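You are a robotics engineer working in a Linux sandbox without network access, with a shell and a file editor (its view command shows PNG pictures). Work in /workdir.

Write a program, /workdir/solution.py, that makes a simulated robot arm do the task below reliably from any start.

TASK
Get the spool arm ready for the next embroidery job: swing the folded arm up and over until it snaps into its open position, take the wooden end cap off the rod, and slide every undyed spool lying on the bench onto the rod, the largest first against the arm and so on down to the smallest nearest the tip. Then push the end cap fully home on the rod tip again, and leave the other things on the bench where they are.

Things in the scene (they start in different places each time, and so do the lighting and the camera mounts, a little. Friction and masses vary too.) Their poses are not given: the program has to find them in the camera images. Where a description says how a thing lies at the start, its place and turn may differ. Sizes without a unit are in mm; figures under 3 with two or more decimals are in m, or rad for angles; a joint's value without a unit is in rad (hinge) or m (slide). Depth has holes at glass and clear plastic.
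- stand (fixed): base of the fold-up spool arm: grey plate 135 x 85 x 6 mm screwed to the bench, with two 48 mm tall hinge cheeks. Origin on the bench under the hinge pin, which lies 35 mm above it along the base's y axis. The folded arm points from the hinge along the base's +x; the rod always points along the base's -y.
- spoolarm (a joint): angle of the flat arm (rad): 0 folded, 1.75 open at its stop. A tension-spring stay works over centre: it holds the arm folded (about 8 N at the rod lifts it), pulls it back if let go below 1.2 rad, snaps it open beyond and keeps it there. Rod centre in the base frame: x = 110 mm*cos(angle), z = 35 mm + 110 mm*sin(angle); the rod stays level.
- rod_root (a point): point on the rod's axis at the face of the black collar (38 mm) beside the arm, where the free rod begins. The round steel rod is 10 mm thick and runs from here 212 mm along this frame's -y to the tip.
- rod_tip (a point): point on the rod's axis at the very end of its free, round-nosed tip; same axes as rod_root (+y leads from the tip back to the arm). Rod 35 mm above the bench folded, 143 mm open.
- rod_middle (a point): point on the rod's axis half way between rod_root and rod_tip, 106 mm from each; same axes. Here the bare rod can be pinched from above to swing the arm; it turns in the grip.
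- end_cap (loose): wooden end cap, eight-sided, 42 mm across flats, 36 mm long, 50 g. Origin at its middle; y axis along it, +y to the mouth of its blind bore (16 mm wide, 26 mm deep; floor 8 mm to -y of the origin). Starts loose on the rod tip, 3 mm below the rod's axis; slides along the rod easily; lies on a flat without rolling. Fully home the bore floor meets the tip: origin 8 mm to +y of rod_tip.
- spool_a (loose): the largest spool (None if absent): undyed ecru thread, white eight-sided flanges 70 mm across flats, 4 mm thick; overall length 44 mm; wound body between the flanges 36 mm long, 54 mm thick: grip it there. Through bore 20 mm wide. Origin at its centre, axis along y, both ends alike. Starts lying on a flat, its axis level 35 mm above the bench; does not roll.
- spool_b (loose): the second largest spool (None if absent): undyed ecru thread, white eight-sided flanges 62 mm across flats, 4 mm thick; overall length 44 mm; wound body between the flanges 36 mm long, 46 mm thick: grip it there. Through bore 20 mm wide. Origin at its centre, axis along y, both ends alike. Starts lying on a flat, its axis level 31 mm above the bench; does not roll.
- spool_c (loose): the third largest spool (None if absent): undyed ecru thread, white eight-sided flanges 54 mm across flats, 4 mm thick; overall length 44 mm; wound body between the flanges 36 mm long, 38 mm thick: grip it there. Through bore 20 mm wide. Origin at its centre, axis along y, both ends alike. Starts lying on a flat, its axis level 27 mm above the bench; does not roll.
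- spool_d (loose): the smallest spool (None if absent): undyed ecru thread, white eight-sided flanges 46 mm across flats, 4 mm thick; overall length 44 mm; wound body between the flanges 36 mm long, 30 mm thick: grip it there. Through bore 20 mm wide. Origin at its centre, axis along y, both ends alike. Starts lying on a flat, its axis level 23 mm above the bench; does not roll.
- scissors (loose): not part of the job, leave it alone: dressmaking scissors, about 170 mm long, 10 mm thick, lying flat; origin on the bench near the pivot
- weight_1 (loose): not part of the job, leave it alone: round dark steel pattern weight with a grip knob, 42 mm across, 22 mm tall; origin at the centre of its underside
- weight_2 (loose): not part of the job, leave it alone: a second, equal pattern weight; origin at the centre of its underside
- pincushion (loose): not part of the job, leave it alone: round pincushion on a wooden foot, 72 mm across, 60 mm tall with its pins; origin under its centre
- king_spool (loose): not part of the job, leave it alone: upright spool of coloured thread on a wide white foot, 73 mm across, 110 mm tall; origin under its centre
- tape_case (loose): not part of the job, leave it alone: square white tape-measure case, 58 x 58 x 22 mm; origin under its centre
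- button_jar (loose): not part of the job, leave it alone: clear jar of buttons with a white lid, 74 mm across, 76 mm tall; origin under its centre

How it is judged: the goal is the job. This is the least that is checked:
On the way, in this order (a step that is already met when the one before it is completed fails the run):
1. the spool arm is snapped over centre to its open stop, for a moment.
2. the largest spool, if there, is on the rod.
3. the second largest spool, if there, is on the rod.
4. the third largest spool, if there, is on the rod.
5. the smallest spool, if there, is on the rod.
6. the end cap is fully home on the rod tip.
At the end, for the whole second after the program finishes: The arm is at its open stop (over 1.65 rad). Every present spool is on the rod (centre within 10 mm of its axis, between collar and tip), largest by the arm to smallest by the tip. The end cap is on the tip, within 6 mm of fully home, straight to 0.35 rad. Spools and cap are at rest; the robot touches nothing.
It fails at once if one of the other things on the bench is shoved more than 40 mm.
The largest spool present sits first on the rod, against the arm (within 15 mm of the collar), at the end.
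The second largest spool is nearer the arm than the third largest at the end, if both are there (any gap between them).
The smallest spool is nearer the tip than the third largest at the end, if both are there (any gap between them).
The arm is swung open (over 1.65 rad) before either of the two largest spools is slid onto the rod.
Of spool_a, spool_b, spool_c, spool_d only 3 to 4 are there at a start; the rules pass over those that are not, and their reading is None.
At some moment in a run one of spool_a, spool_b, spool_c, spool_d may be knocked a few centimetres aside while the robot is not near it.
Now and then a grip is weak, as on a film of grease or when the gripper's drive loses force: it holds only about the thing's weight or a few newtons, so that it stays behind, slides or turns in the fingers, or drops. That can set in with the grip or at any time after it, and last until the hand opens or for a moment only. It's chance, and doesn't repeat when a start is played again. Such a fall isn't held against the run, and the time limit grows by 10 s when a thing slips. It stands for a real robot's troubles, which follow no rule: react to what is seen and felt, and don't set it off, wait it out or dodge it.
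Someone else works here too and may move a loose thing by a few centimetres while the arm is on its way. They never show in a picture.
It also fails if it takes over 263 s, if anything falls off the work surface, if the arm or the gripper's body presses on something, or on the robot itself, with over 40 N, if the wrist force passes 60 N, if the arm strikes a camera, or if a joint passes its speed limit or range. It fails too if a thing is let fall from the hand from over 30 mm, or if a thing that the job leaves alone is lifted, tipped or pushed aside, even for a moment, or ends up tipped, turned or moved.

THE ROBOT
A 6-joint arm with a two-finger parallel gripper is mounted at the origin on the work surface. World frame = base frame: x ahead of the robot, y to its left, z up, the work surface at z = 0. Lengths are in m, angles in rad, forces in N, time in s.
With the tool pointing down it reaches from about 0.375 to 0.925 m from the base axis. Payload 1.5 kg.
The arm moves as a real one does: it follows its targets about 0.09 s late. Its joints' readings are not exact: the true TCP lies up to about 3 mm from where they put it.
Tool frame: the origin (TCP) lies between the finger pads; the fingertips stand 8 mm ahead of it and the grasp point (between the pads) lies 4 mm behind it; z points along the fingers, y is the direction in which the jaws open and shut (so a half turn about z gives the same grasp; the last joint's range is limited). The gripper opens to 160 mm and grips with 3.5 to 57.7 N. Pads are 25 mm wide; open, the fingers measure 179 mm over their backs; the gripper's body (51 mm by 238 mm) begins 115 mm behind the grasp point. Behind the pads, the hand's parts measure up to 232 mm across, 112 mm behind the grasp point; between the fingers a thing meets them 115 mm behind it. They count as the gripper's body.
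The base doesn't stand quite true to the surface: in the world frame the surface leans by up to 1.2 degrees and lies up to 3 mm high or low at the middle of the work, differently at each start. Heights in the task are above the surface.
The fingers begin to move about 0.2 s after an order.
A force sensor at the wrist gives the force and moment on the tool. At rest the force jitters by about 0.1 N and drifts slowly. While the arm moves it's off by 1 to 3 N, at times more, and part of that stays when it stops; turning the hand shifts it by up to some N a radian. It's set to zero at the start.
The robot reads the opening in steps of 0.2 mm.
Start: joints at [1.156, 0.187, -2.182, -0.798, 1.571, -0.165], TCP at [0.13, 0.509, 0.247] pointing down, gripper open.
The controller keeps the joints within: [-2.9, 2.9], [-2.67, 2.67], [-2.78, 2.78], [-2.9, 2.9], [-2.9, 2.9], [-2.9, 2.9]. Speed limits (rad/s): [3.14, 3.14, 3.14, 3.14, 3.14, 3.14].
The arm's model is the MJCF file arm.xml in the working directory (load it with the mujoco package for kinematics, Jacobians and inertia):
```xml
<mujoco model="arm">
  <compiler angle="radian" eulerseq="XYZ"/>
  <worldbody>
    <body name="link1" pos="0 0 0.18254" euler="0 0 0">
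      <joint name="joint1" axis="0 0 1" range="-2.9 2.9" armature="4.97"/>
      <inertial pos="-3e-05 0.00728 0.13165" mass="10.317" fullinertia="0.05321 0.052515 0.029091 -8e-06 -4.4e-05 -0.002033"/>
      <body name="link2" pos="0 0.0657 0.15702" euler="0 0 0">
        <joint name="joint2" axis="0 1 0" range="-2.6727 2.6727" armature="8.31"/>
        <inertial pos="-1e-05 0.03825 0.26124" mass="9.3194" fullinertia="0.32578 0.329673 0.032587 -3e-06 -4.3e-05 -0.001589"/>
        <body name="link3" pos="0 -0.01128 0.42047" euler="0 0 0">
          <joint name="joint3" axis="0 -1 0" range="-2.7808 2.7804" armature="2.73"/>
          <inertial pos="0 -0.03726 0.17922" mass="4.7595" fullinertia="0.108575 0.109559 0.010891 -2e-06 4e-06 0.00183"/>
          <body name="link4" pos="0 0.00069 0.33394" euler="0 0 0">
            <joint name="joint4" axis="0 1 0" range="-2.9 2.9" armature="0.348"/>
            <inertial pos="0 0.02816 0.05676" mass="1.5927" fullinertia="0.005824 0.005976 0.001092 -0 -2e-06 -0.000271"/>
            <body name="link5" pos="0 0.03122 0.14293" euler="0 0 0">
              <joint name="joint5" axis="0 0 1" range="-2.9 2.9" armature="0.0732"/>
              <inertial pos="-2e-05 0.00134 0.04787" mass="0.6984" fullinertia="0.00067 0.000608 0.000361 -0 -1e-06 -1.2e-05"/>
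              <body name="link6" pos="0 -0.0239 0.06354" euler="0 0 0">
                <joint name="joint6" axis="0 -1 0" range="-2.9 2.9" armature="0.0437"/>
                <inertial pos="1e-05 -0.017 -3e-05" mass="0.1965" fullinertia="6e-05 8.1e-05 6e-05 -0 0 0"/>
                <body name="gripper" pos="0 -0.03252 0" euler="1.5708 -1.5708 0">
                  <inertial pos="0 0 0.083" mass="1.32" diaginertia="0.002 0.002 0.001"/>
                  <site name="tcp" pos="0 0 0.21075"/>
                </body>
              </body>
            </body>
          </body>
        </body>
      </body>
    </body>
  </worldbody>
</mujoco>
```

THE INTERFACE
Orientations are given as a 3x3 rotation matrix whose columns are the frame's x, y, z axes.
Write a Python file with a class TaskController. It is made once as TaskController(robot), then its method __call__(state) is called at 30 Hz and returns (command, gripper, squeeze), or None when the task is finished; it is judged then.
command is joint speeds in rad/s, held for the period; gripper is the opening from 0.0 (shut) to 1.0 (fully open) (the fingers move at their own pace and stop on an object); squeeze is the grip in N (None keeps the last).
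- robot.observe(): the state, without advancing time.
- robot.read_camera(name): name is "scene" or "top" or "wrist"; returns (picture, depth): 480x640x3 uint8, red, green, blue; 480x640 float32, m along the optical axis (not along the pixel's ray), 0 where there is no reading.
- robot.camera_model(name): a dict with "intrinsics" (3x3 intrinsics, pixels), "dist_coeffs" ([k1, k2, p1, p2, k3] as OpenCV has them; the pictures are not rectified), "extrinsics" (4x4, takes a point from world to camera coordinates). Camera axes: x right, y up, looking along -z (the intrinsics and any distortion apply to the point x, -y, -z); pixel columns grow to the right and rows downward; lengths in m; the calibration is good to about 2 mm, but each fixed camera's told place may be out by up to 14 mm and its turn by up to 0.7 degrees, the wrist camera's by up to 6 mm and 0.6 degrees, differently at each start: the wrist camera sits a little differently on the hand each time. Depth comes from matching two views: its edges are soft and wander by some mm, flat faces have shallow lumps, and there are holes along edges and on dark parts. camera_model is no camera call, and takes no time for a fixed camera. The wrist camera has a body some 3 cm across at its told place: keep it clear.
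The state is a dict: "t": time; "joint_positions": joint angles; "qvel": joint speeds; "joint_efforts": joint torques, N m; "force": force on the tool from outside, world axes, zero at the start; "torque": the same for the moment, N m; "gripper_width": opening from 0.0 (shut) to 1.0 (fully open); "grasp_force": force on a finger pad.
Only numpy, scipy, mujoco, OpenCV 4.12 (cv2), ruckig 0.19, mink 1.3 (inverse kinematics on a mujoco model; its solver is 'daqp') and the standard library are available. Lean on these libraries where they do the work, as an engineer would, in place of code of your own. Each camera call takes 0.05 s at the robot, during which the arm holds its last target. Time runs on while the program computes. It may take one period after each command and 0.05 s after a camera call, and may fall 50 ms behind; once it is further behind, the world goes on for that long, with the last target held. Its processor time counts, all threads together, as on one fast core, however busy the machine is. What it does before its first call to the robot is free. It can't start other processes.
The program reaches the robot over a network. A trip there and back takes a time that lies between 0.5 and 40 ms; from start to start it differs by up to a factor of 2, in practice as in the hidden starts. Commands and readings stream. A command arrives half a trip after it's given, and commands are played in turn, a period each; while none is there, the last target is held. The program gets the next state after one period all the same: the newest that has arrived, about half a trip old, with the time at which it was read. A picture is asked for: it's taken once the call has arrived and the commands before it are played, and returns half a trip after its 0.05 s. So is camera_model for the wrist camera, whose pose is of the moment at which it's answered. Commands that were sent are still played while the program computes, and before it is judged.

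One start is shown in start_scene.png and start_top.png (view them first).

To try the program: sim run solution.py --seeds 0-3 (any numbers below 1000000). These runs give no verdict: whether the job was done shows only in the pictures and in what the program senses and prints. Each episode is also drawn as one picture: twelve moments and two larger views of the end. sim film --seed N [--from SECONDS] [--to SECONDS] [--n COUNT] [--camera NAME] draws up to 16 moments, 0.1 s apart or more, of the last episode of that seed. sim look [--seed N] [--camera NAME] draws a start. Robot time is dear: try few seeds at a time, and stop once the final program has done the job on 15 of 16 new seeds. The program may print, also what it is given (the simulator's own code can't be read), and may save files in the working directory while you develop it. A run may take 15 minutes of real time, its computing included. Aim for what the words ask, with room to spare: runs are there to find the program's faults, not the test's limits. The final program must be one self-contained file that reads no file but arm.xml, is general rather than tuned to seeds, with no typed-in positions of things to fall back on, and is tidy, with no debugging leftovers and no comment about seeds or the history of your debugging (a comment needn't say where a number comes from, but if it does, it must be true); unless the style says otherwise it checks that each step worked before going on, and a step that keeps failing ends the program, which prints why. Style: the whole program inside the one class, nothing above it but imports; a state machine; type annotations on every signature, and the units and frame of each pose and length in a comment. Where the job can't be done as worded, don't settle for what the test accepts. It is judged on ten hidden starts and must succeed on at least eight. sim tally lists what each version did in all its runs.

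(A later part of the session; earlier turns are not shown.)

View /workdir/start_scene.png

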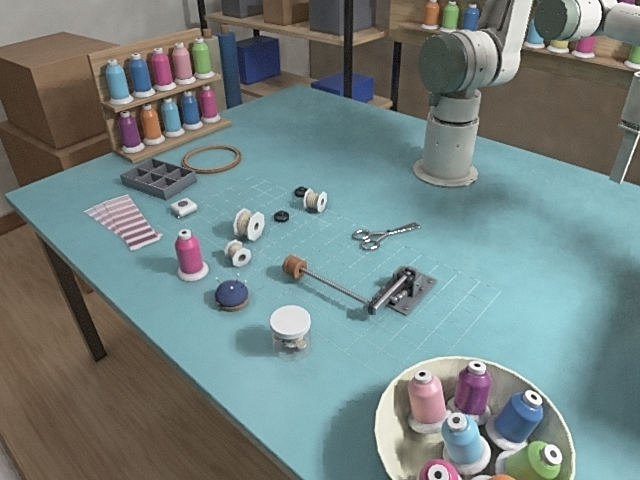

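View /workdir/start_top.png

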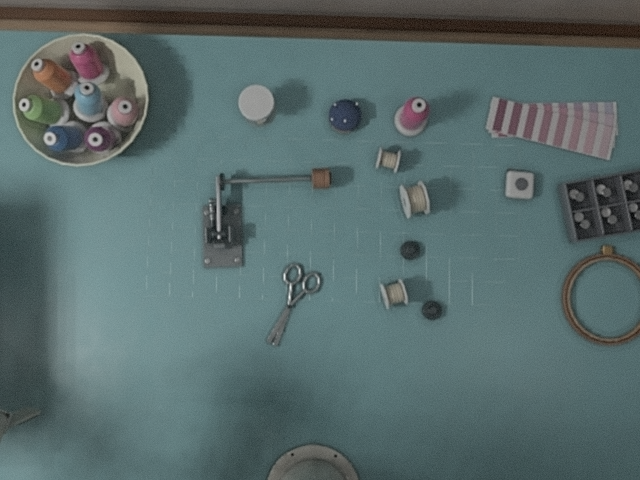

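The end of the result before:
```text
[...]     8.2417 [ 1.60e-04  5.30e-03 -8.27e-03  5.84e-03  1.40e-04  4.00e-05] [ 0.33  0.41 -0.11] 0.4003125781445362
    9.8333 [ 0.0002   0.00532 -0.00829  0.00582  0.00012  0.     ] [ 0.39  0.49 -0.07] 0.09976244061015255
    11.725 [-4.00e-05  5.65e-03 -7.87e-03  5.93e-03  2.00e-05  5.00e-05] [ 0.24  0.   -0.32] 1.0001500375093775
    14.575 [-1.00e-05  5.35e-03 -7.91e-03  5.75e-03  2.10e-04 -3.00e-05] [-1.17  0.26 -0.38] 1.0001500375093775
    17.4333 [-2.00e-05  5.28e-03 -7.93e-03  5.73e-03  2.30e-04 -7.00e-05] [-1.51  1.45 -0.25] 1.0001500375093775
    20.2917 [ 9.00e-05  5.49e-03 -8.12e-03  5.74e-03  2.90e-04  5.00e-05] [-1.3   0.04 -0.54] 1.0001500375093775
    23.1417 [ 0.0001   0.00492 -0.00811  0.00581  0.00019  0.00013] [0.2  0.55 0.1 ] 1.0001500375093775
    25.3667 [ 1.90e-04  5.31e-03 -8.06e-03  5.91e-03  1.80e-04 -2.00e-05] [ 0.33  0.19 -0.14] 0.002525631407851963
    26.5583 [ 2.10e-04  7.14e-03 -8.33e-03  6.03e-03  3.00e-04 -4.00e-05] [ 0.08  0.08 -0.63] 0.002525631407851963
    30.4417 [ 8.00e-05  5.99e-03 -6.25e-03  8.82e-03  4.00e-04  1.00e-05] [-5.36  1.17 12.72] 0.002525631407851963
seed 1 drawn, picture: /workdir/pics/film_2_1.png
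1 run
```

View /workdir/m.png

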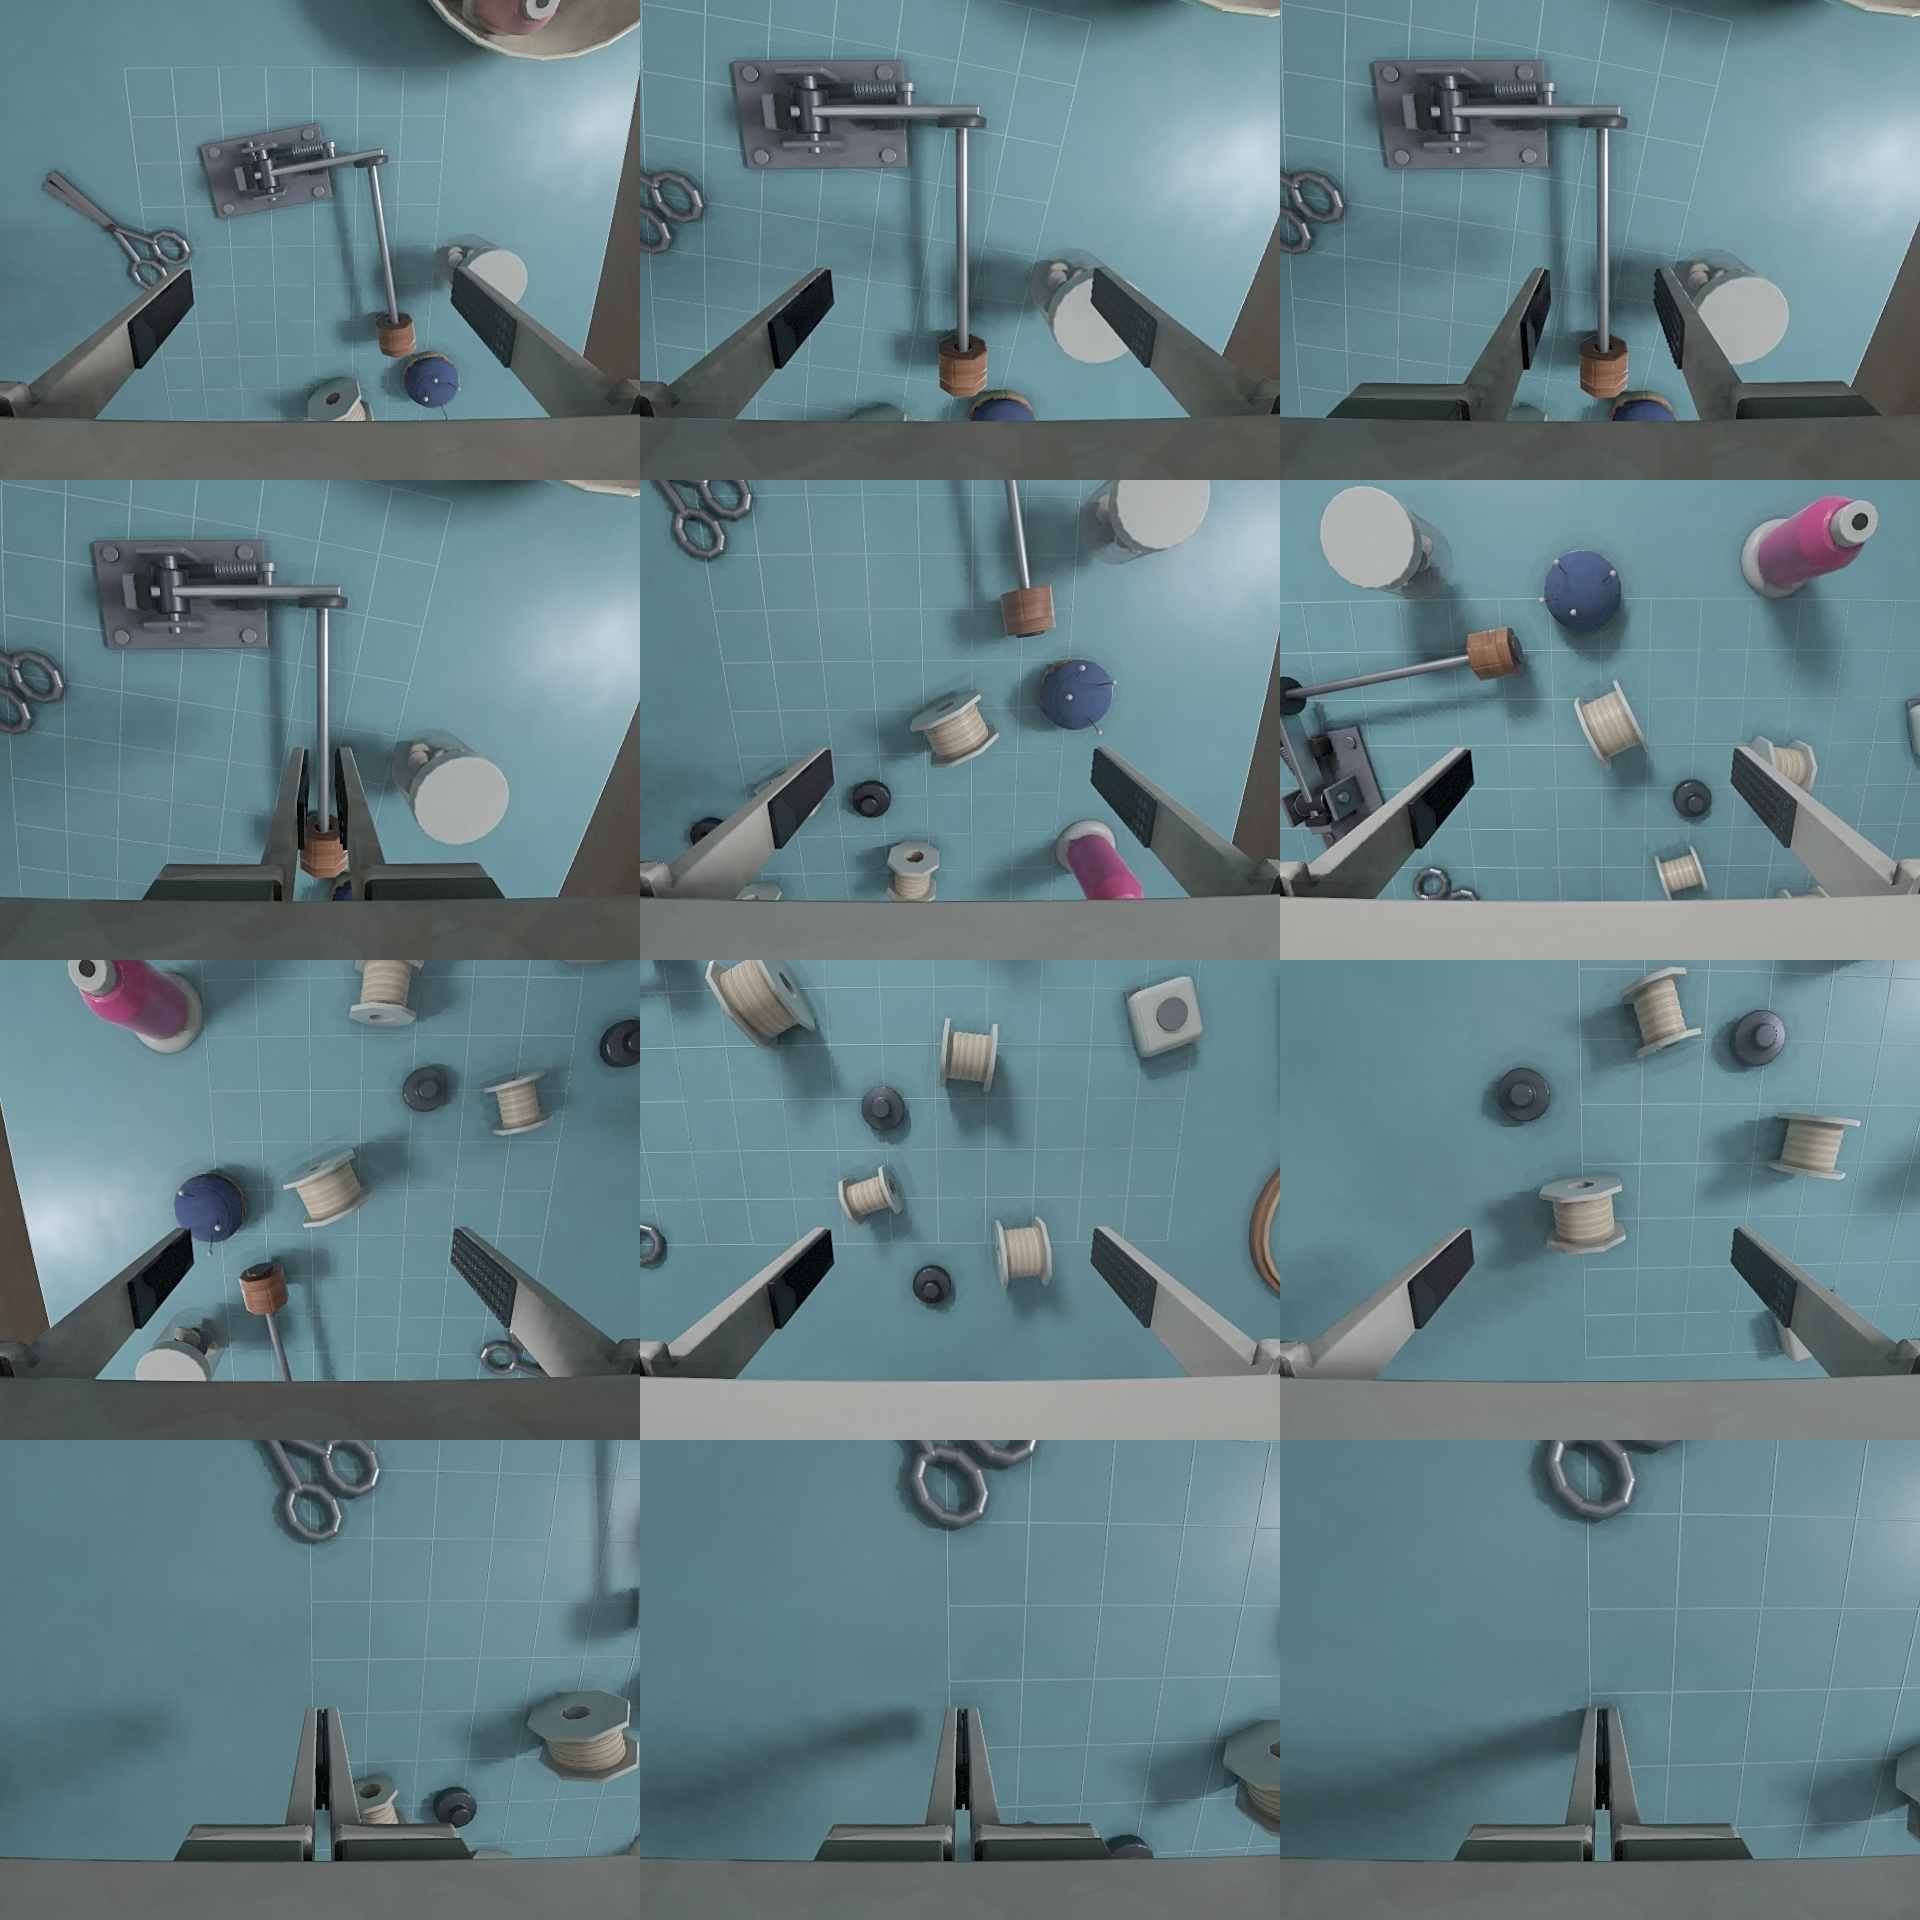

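```bash
cd /workdir; cat > dev/v2.py <<'E'
import pickle,cv2,numpy as np,mujoco
np.set_printoptions(precision=4,suppress=True,linewidth=170)
log,pics=pickle.load(open('data/p1.pkl','rb'))
M=mujoco.MjModel.from_xml_path('arm.xml');D=mujoco.MjData(M)
def fk(q):
    D.qpos[:]=q; mujoco.mj_kinematics(M,D); return D.site_xpos[0].copy()
for i,(s,q,w) in enumerate(log):
    if (28<i<150 and i%5==0) or (len(log)-60<i<len(log)-20) or 188<i<215: print(i,s['t'],(q-s['joint_positions'])[1:4],fk(q),fk(s['joint_positions']),s['force'].round(1),round(w,2),round(s['gripper_width'],3))
def cloud(m,d):
    u,v=np.meshgrid(np.arange(640.),np.arange(480.))
    p=cv2.undistortPoints(np.stack([u,v],-1).reshape(-1,1,2),m['intrinsics'],m['dist_coeffs']).reshape(480,640,2)
    P=np.stack([p[...,0]*d,-p[...,1]*d,-d],-1); T=np.linalg.inv(m['extrinsics'])
    return P@T[:3,:3].T+T[:3,3]
ims=[]
for n,m,im,d,st,T in pics:
    P=cloud(m,d); Q=P[(d>0)&(abs(P[...,2])<.03)][::7]; A=np.c_[Q[:,:2]-[.55,0],np.ones(len(Q))]; k=np.ones(len(Q),bool)
    for th in [.01,.005,.003,.003]:
        c=np.linalg.lstsq(A[k],Q[k,2],rcond=None)[0]; r=Q[:,2]-A@c; k=abs(r)<th
    print(n,T[:3,3],c,r[k].std(),(np.linalg.inv(T)@np.linalg.inv(m['extrinsics']))[:3,3], Q[k].mean(0))
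    h=P[...,2]-(P[...,0]-.55)*c[0]-P[...,1]*c[1]-c[2]
    H=cv2.applyColorMap(np.clip((h+.005)/.07*255,0,255).astype('u1'),cv2.COLORMAP_TURBO); H[d==0]=0
    e=cv2.Canny(im,60,120); H[e>0]=255
    ims.append(H)
cv2.imwrite('m.png',cv2.resize(np.vstack([ims[3][:420],ims[10][:420]]),None,fx=2,fy=2,interpolation=0))
# fingers in tool frame
img=np.full((1000,1900,3),255,'u1')
for k,j in enumerate([1,4,12]):
    n,m,im,d,st,T=pics[j]; P=(cloud(m,d)-T[:3,3])@T[:3,:3]; s=(d>0)&(P[...,2]<.015)
    for p in P[s]:
        u,v=int(500+p[1]*4000),int(900+p[2]*6000*4/6)
        if 0<=u<1000 and 0<=v<1000: img[v,u]=[(255,0,0),(0,150,0),(0,0,255)][k]
        u=int(1100+k*300+p[0]*4000)
        if 0<=u<1900 and 0<=v<1000: img[v,u]=[(255,0,0),(0,150,0),(0,0,255)][k]
cv2.line(img,(0,932),(1900,932),(0,0,0))
for u in (500,180,820,1050,1150,1350,1450,1650,1750): cv2.line(img,(u,600),(u,1000),(0,0,0))
cv2.imwrite('m2.png',img[350:])
E
python dev/v2.py
```

View /workdir/m.png

View /workdir/m2.png

```text
30 1.05 [-0.      0.0001 -0.0001] [0.1272 0.5031 0.2391] [0.1271 0.503  0.239 ] [-0.2  0.1 -0.2] 1.0 1.0
35 1.275 [-0.0002 -0.0001 -0.0003] [0.1274 0.5029 0.2391] [0.1271 0.503  0.2389] [-0.1  0.2 -0.1] 1.0 1.0
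40 1.4417 [-0.0008 -0.0028 -0.0011] [0.1297 0.5015 0.2389] [0.1275 0.5031 0.2395] [ 0.1  0.1 -1.1] 1.0 1.0
45 1.6083 [ 0.0008 -0.0113  0.0007] [0.136  0.4974 0.2384] [0.1327 0.5045 0.2438] [-0.6  1.  -1. ] 1.0 1.0
50 1.775 [ 0.0006 -0.0173 -0.0002] [0.1476 0.49   0.2374] [0.1417 0.5008 0.2452] [-0.9  0.5 -0.4] 1.0 1.0
55 1.9417 [-0.     -0.0199 -0.0019] [0.1651 0.4788 0.236 ] [0.1555 0.492  0.2441] [ 0.8  1.2 -0.5] 1.0 1.0
60 2.1083 [ 0.0005 -0.0213 -0.0036] [0.1886 0.4637 0.234 ] [0.1754 0.4795 0.2427] [-0.7  0.6 -0.3] 1.0 1.0
65 2.275 [ 0.0028 -0.0204 -0.005 ] [0.2178 0.445  0.2316] [0.201  0.4631 0.2406] [0.8 0.7 0.6] 1.0 1.0
70 2.4417 [ 0.0071 -0.0166 -0.0056] [0.2518 0.4232 0.2288] [0.2322 0.4431 0.2381] [-0.8 -0.3 -0.2] 1.0 1.0
75 2.6083 [ 0.0145 -0.0102 -0.005 ] [0.2897 0.3989 0.2257] [0.2681 0.4202 0.236 ] [-0.5  0.6  1.3] 1.0 1.0
80 2.775 [ 0.0215 -0.0012 -0.0032] [0.3303 0.3729 0.2223] [0.3074 0.3947 0.2327] [-0.4  0.4  1.4] 1.0 1.0
85 2.9417 [ 0.0276  0.0096 -0.0005] [0.3719 0.3462 0.2189] [0.3481 0.3674 0.2286] [-0.8 -0.3  0.4] 1.0 1.0
90 3.1083 [0.0322 0.0184 0.0036] [0.4133 0.3196 0.2154] [0.3903 0.3401 0.2251] [ 0.7 -0.9 -0.6] 1.0 1.0
95 3.275 [0.0346 0.0254 0.0082] [0.453  0.2942 0.2122] [0.4316 0.3131 0.2216] [ 1.   0.6 -1.3] 1.0 1.0
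100 3.4417 [0.0345 0.0294 0.0139] [0.4895 0.2708 0.2091] [0.471  0.2879 0.2187] [ 0.6 -0.6  1.4] 1.0 1.0
105 3.6083 [0.0324 0.0303 0.0164] [0.5217 0.2502 0.2065] [0.5063 0.2647 0.2155] [ 0.5  0.2 -1.8] 1.0 1.0
110 3.775 [0.0286 0.0276 0.0173] [0.5487 0.2329 0.2042] [0.537  0.2446 0.2129] [ 0.7  0.5 -0.5] 1.0 1.0
115 3.9417 [0.0235 0.0221 0.0165] [0.5698 0.2194 0.2025] [0.5621 0.2282 0.2106] [-0.5 -0.5 -2.2] 1.0 1.0
120 4.1083 [0.0183 0.0136 0.0137] [0.5849 0.2097 0.2012] [0.5814 0.2164 0.2095] [ 0.9  0.2 -0.4] 1.0 1.0
125 4.275 [0.0133 0.0055 0.0108] [0.5943 0.2037 0.2005] [0.5946 0.2084 0.2086] [ 1.   0.2 -0.3] 1.0 1.0
130 4.4417 [ 0.009  -0.0016  0.0081] [0.5988 0.2008 0.2001] [0.6022 0.2036 0.2082] [ 0.3 -0.3 -0.1] 1.0 1.0
135 4.6083 [ 0.0062 -0.0063  0.0064] [0.6 0.2 0.2] [0.6055 0.2016 0.208 ] [ 0.4  0.1 -0.1] 1.0 1.0
140 4.775 [ 0.0056 -0.0076  0.0058] [0.6 0.2 0.2] [0.606  0.2013 0.2081] [ 0.   0.3 -0.1] 1.0 1.0
145 4.9417 [ 0.0055 -0.0078  0.0058] [0.6 0.2 0.2] [0.6061 0.2012 0.2081] [ 0.2  0.3 -0.2] 1.0 1.0
189 6.4667 [ 0.0066 -0.0082  0.0061] [0.67 0.17 0.1 ] [0.6776 0.1704 0.1091] [ 0.   0.4 -0.6] 1.0 1.0
190 6.5 [ 0.0066 -0.0083  0.0062] [0.67 0.17 0.1 ] [0.6777 0.1705 0.1092] [ 0.3  0.3 -0.4] 1.0 1.0
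191 6.5333 [ 0.0067 -0.0084  0.0063] [0.67 0.17 0.1 ] [0.6778 0.1706 0.1093] [ 0.3  0.5 -0.2] 1.0 1.0
192 6.5667 [ 0.0068 -0.0083  0.0062] [0.67 0.17 0.1 ] [0.6777 0.1707 0.1093] [ 0.4  0.6 -0.2] 1.0 1.0
193 6.65 [ 0.0066 -0.0082  0.0061] [0.67 0.17 0.1 ] [0.6776 0.1707 0.1091] [ 0.3  0.5 -0.4] 0.4 1.0
194 6.6833 [ 0.0066 -0.0083  0.0062] [0.67 0.17 0.1 ] [0.6776 0.1708 0.1092] [ 0.2  0.3 -0.3] 0.4 1.0
195 6.7167 [ 0.0066 -0.0083  0.0062] [0.67 0.17 0.1 ] [0.6777 0.1708 0.1092] [ 0.3  0.3 -0.1] 0.4 1.0
196 6.75 [ 0.0065 -0.0083  0.0063] [0.67 0.17 0.1 ] [0.6777 0.1708 0.1091] [ 0.4  0.4 -0. ] 0.4 1.0
197 6.7833 [ 0.0063 -0.0083  0.0062] [0.67 0.17 0.1 ] [0.6776 0.1708 0.109 ] [ 0.1  0.5 -0.3] 0.4 1.0
198 6.8167 [ 0.0062 -0.0082  0.0061] [0.67 0.17 0.1 ] [0.6775 0.1708 0.1088] [ 0.4  0.6 -0.6] 0.4 1.0
199 6.85 [ 0.006  -0.0082  0.0061] [0.67 0.17 0.1 ] [0.6774 0.1708 0.1087] [ 0.3  0.7 -0.4] 0.4 1.0
200 6.8833 [ 0.0058 -0.0083  0.0062] [0.67 0.17 0.1 ] [0.6775 0.1708 0.1086] [ 0.4  0.7 -0.3] 0.4 0.985
201 6.9167 [ 0.0057 -0.0082  0.0063] [0.67 0.17 0.1 ] [0.6774 0.1708 0.1085] [ 0.2  0.6 -0.3] 0.4 0.957
202 6.95 [ 0.0057 -0.0083  0.0061] [0.67 0.17 0.1 ] [0.6774 0.1708 0.1085] [ 0.3  0.7 -0.2] 0.4 0.922
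203 6.9833 [ 0.0055 -0.0083  0.0062] [0.67 0.17 0.1 ] [0.6774 0.1708 0.1084] [ 0.4  0.5 -0.3] 0.4 0.883
204 7.0167 [ 0.0055 -0.0082  0.0062] [0.67 0.17 0.1 ] [0.6773 0.1708 0.1084] [ 0.5  0.5 -0.1] 0.4 0.842
205 7.05 [ 0.0055 -0.0083  0.0062] [0.67 0.17 0.1 ] [0.6774 0.1707 0.1084] [ 0.6  0.4 -0.3] 0.4 0.801
206 7.0833 [ 0.0054 -0.0083  0.0061] [0.67 0.17 0.1 ] [0.6774 0.1707 0.1083] [0.5 0.4 0. ] 0.4 0.759
207 7.1167 [ 0.0054 -0.0082  0.0062] [0.67 0.17 0.1 ] [0.6773 0.1708 0.1083] [ 0.3  0.5 -0.1] 0.4 0.716
208 7.15 [ 0.0053 -0.0083  0.0062] [0.67 0.17 0.1 ] [0.6773 0.1708 0.1083] [ 0.5  0.5 -0.1] 0.4 0.674
209 7.1833 [ 0.0054 -0.0083  0.0062] [0.67 0.17 0.1 ] [0.6774 0.1708 0.1083] [ 0.3  0.4 -0.3] 0.4 0.633
210 7.2167 [ 0.0053 -0.0083  0.0061] [0.67 0.17 0.1 ] [0.6773 0.1708 0.1083] [ 0.5  0.6 -0.1] 0.4 0.59
211 7.25 [ 0.0053 -0.0083  0.0062] [0.67 0.17 0.1 ] [0.6773 0.1708 0.1083] [ 0.4  0.4 -0.2] 0.4 0.548
212 7.2833 [ 0.0053 -0.0082  0.0063] [0.67 0.17 0.1 ] [0.6773 0.1708 0.1082] [ 0.5  0.4 -0.2] 0.4 0.505
213 7.3167 [ 0.0053 -0.0083  0.0062] [0.67 0.17 0.1 ] [0.6773 0.1708 0.1083] [ 0.4  0.3 -0. ] 0.4 0.463
214 7.35 [ 0.0053 -0.0083  0.0062] [0.67 0.17 0.1 ] [0.6773 0.1708 0.1083] [ 0.4  0.3 -0.2] 0.4 0.431
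849 29.025 [ 0.0093 -0.0073  0.0027] [ 0.4  -0.    0.01] [ 0.4076 -0.0019  0.0145] [ 0.5  0.5 -0.2] 0 0.003
850 29.0583 [ 0.0093 -0.0072  0.0026] [ 0.4    -0.      0.0097] [ 0.4076 -0.0018  0.0143] [ 0.5  0.4 -0.5] 0 0.003
851 29.0917 [ 0.0093 -0.0072  0.0026] [ 0.4    -0.      0.0095] [ 0.4076 -0.0018  0.014 ] [ 0.5  0.4 -0.4] 0 0.003
852 29.125 [ 0.0093 -0.0072  0.0026] [ 0.4    -0.      0.0092] [ 0.4075 -0.0018  0.0137] [ 0.5  0.7 -0.4] 0 0.003
853 29.1583 [ 0.0093 -0.0072  0.0027] [ 0.4    -0.      0.0089] [ 0.4076 -0.0018  0.0135] [ 0.5  0.6 -0.5] 0 0.003
854 29.1917 [ 0.0093 -0.0071  0.0027] [ 0.4    -0.      0.0087] [ 0.4075 -0.0019  0.0132] [ 0.2  0.5 -0.4] 0 0.003
855 29.225 [ 0.0093 -0.0072  0.0027] [ 0.4    -0.      0.0084] [ 0.4075 -0.0018  0.0129] [-0.   0.5 -0.5] 0 0.003
856 29.2583 [ 0.0093 -0.0072  0.0027] [ 0.4    -0.      0.0081] [ 0.4075 -0.0018  0.0126] [ 0.2  0.4 -0.4] 0 0.003
857 29.2917 [ 0.0093 -0.0072  0.0027] [ 0.4    -0.      0.0079] [ 0.4076 -0.0018  0.0124] [-0.   0.2 -0.2] 0 0.003
858 29.325 [ 0.0092 -0.0072  0.0027] [ 0.4    -0.      0.0076] [ 0.4075 -0.0018  0.0121] [-0.2 -0.1 -0.3] 0 0.003
859 29.3583 [ 0.0093 -0.0072  0.0027] [ 0.4    -0.      0.0073] [ 0.4076 -0.0018  0.0118] [ 0.2  0.2 -0.2] 0 0.003
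860 29.3917 [ 0.0093 -0.0072  0.0027] [ 0.4    -0.      0.0071] [ 0.4076 -0.0018  0.0116] [ 0.1  0.4 -0.1] 0 0.003
861 29.425 [ 0.0093 -0.0072  0.0027] [ 0.4    -0.      0.0068] [ 0.4076 -0.0018  0.0113] [ 0.1  0.2 -0.1] 0 0.003
862 29.4583 [ 0.0093 -0.0072  0.0027] [ 0.4    -0.      0.0065] [ 0.4076 -0.0018  0.011 ] [ 0.3  0.2 -0.1] 0 0.003
863 29.4917 [ 0.0093 -0.0072  0.0028] [ 0.4    -0.      0.0063] [ 0.4076 -0.0018  0.0108] [ 0.2  0.3 -0.1] 0 0.003
864 29.525 [ 0.0093 -0.0072  0.0027] [ 0.4   -0.     0.006] [ 0.4076 -0.0018  0.0105] [ 0.2  0.3 -0.2] 0 0.003
865 29.5583 [ 0.0093 -0.0072  0.0028] [ 0.4    -0.      0.0057] [ 0.4076 -0.0018  0.0102] [ 0.7  0.4 -0.1] 0 0.003
866 29.5917 [ 0.0093 -0.0072  0.0028] [ 0.4    -0.      0.0055] [ 0.4076 -0.0018  0.01  ] [ 0.6  0.2 -0.2] 0 0.003
867 29.625 [ 0.0093 -0.0072  0.0027] [ 0.4    -0.      0.0052] [ 0.4076 -0.0018  0.0097] [ 0.4  0.1 -0.1] 0 0.003
868 29.6583 [ 0.0093 -0.0072  0.0028] [ 0.4    -0.      0.0049] [ 0.4076 -0.0018  0.0094] [ 0.6  0.2 -0.2] 0 0.003
869 29.6917 [ 0.0092 -0.0071  0.0027] [ 0.4    -0.      0.0047] [ 0.4075 -0.0018  0.0091] [ 0.3  0.3 -0.3] 0 0.003
870 29.725 [ 0.0093 -0.0072  0.0028] [ 0.4    -0.      0.0044] [ 0.4076 -0.0018  0.0089] [ 0.2  0.2 -0.1] 0 0.003
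871 29.7583 [ 0.0093 -0.0072  0.0028] [ 0.4    -0.      0.0041] [ 0.4076 -0.0019  0.0086] [-0.   0.  -0.3] 0 0.003
872 29.7917 [ 0.0092 -0.0071  0.0028] [ 0.4    -0.      0.0039] [ 0.4075 -0.0018  0.0083] [-0.   0.2 -0.3] 0 0.003
873 29.825 [ 0.0093 -0.0071  0.003 ] [ 0.4    -0.      0.0036] [ 0.4076 -0.0018  0.0081] [-1.1  0.2  2.9] 0 0.003
874 29.8583 [ 0.0083 -0.0068  0.0047] [ 0.4    -0.      0.0036] [ 0.4076 -0.0018  0.0081] [-1.6  0.5  4.6] 0 0.003
875 29.8917 [ 0.0075 -0.0066  0.0064] [ 0.4    -0.      0.0036] [ 0.4076 -0.0018  0.0081] [-3.   0.6  8.1] 0 0.003
876 29.925 [ 0.0066 -0.0063  0.0078] [ 0.4    -0.      0.0036] [ 0.4076 -0.0018  0.0081] [-4.6  0.9 11.8] 0 0.003
877 29.9583 [ 0.0062 -0.0063  0.0086] [ 0.4    -0.      0.0036] [ 0.4076 -0.0018  0.0081] [-5.4  1.3 13.1] 0 0.003
878 29.9917 [ 0.0061 -0.0062  0.0089] [ 0.4    -0.      0.0036] [ 0.4076 -0.0018  0.008 ] [-5.7  1.3 13.4] 0 0.003
879 30.025 [ 0.0061 -0.0062  0.0088] [ 0.4    -0.      0.0036] [ 0.4076 -0.0018  0.008 ] [-5.6  1.  13. ] 0 0.003
880 30.0583 [ 0.006  -0.0063  0.0088] [ 0.4    -0.      0.0036] [ 0.4076 -0.0018  0.008 ] [-5.4  1.1 12.8] 0 0.003
881 30.0917 [ 0.0061 -0.0063  0.0088] [ 0.4    -0.      0.0036] [ 0.4076 -0.0018  0.008 ] [-5.5  1.1 12.7] 0 0.003
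882 30.125 [ 0.0061 -0.0062  0.0088] [ 0.4    -0.      0.0036] [ 0.4076 -0.0018  0.008 ] [-5.3  1.1 12.6] 0 0.003
883 30.1583 [ 0.0061 -0.0062  0.0088] [ 0.4    -0.      0.0036] [ 0.4076 -0.0018  0.008 ] [-5.4  1.1 12.5] 0 0.003
884 30.1917 [ 0.0061 -0.0062  0.0088] [ 0.4    -0.      0.0036] [ 0.4076 -0.0018  0.008 ] [-5.5  1.1 12.6] 0 0.003
885 30.225 [ 0.006  -0.0063  0.0088] [ 0.4    -0.      0.0036] [ 0.4076 -0.0018  0.008 ] [-5.4  1.  12.7] 0 0.003
886 30.2583 [ 0.0061 -0.0062  0.0088] [ 0.4    -0.      0.0036] [ 0.4076 -0.0018  0.008 ] [-5.5  1.1 12.7] 0 0.003
887 30.2917 [ 0.006  -0.0063  0.0088] [ 0.4    -0.      0.0036] [ 0.4076 -0.0019  0.008 ] [-5.4  1.  12.8] 0 0.003
top [0.1271 0.5029 0.2389] [-0.02    0.0089 -0.0069] 0.001602850177886268 [-0.4402  0.4303 -1.0154] [ 0.4477 -0.013  -0.0049]
wrist [0.1271 0.503  0.239 ] [-0.0229 -0.0055 -0.0021] 0.0008480885082338116 [ 0.0801 -0.0044 -0.1899] [0.1282 0.506  0.0049]
wrist [0.6063 0.2011 0.2081] [-0.0224 -0.0025 -0.0017] 0.0008296416731711023 [ 0.08   -0.0044 -0.1899] [ 0.5771  0.2201 -0.0028]
wrist [0.6776 0.1707 0.1091] [-0.0222 -0.0026 -0.0017] 0.000737510211391108 [ 0.08   -0.0043 -0.19  ] [ 0.672   0.2038 -0.0049]
wrist [0.6772 0.1707 0.1082] [-0.0218 -0.0025 -0.0016] 0.0007460622836889555 [ 0.0801 -0.0044 -0.1899] [ 0.6652  0.2072 -0.0046]
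wrist [0.6773 0.1707 0.1082] [-0.0219 -0.0024 -0.0016] 0.0007440837613641102 [ 0.0801 -0.0044 -0.1899] [ 0.6645  0.2028 -0.0046]
wrist [ 0.6367 -0.0312  0.1579] [-0.0216 -0.0012 -0.0019] 0.0007854895407501728 [ 0.08   -0.0043 -0.1899] [ 0.6189 -0.0053 -0.0034]
wrist [ 0.6367 -0.0313  0.1577] [-0.0227  0.0034 -0.0016] 0.0007799399007389619 [ 0.08   -0.0044 -0.1899] [ 0.659  -0.0447 -0.0043]
wrist [ 0.6367 -0.0313  0.1577] [-0.0181  0.0044 -0.0017] 0.0007893084836985739 [ 0.0801 -0.0043 -0.1899] [ 0.6332 -0.0581 -0.0035]
wrist [ 0.4559 -0.2042  0.1566] [-0.0213  0.0044 -0.0014] 0.000774681497570809 [ 0.08   -0.0043 -0.1899] [ 0.4782 -0.2007 -0.0008]
wrist [ 0.4155 -0.2652  0.1057] [-0.0196 -0.0001 -0.0023] 0.0007237125191687717 [ 0.0801 -0.0044 -0.1899] [ 0.4087 -0.2372  0.0005]
wrist [ 0.4075 -0.0018  0.1048] [-0.0214 -0.0012 -0.003 ] 0.0007291240139706721 [ 0.08   -0.0044 -0.1899] [0.3965 0.0298 0.0003]
wrist [ 0.4083 -0.002   0.0346] [-0.0215 -0.0011 -0.0034] 0.0006791241032293275 [ 0.08   -0.0043 -0.19  ] [ 0.4015  0.0395 -0.0003]
wrist [ 0.4076 -0.0018  0.008 ] [-0.0214 -0.0011 -0.0034] 0.000657604472823435 [ 0.08   -0.0044 -0.1899] [ 0.4037  0.043  -0.0004]
```

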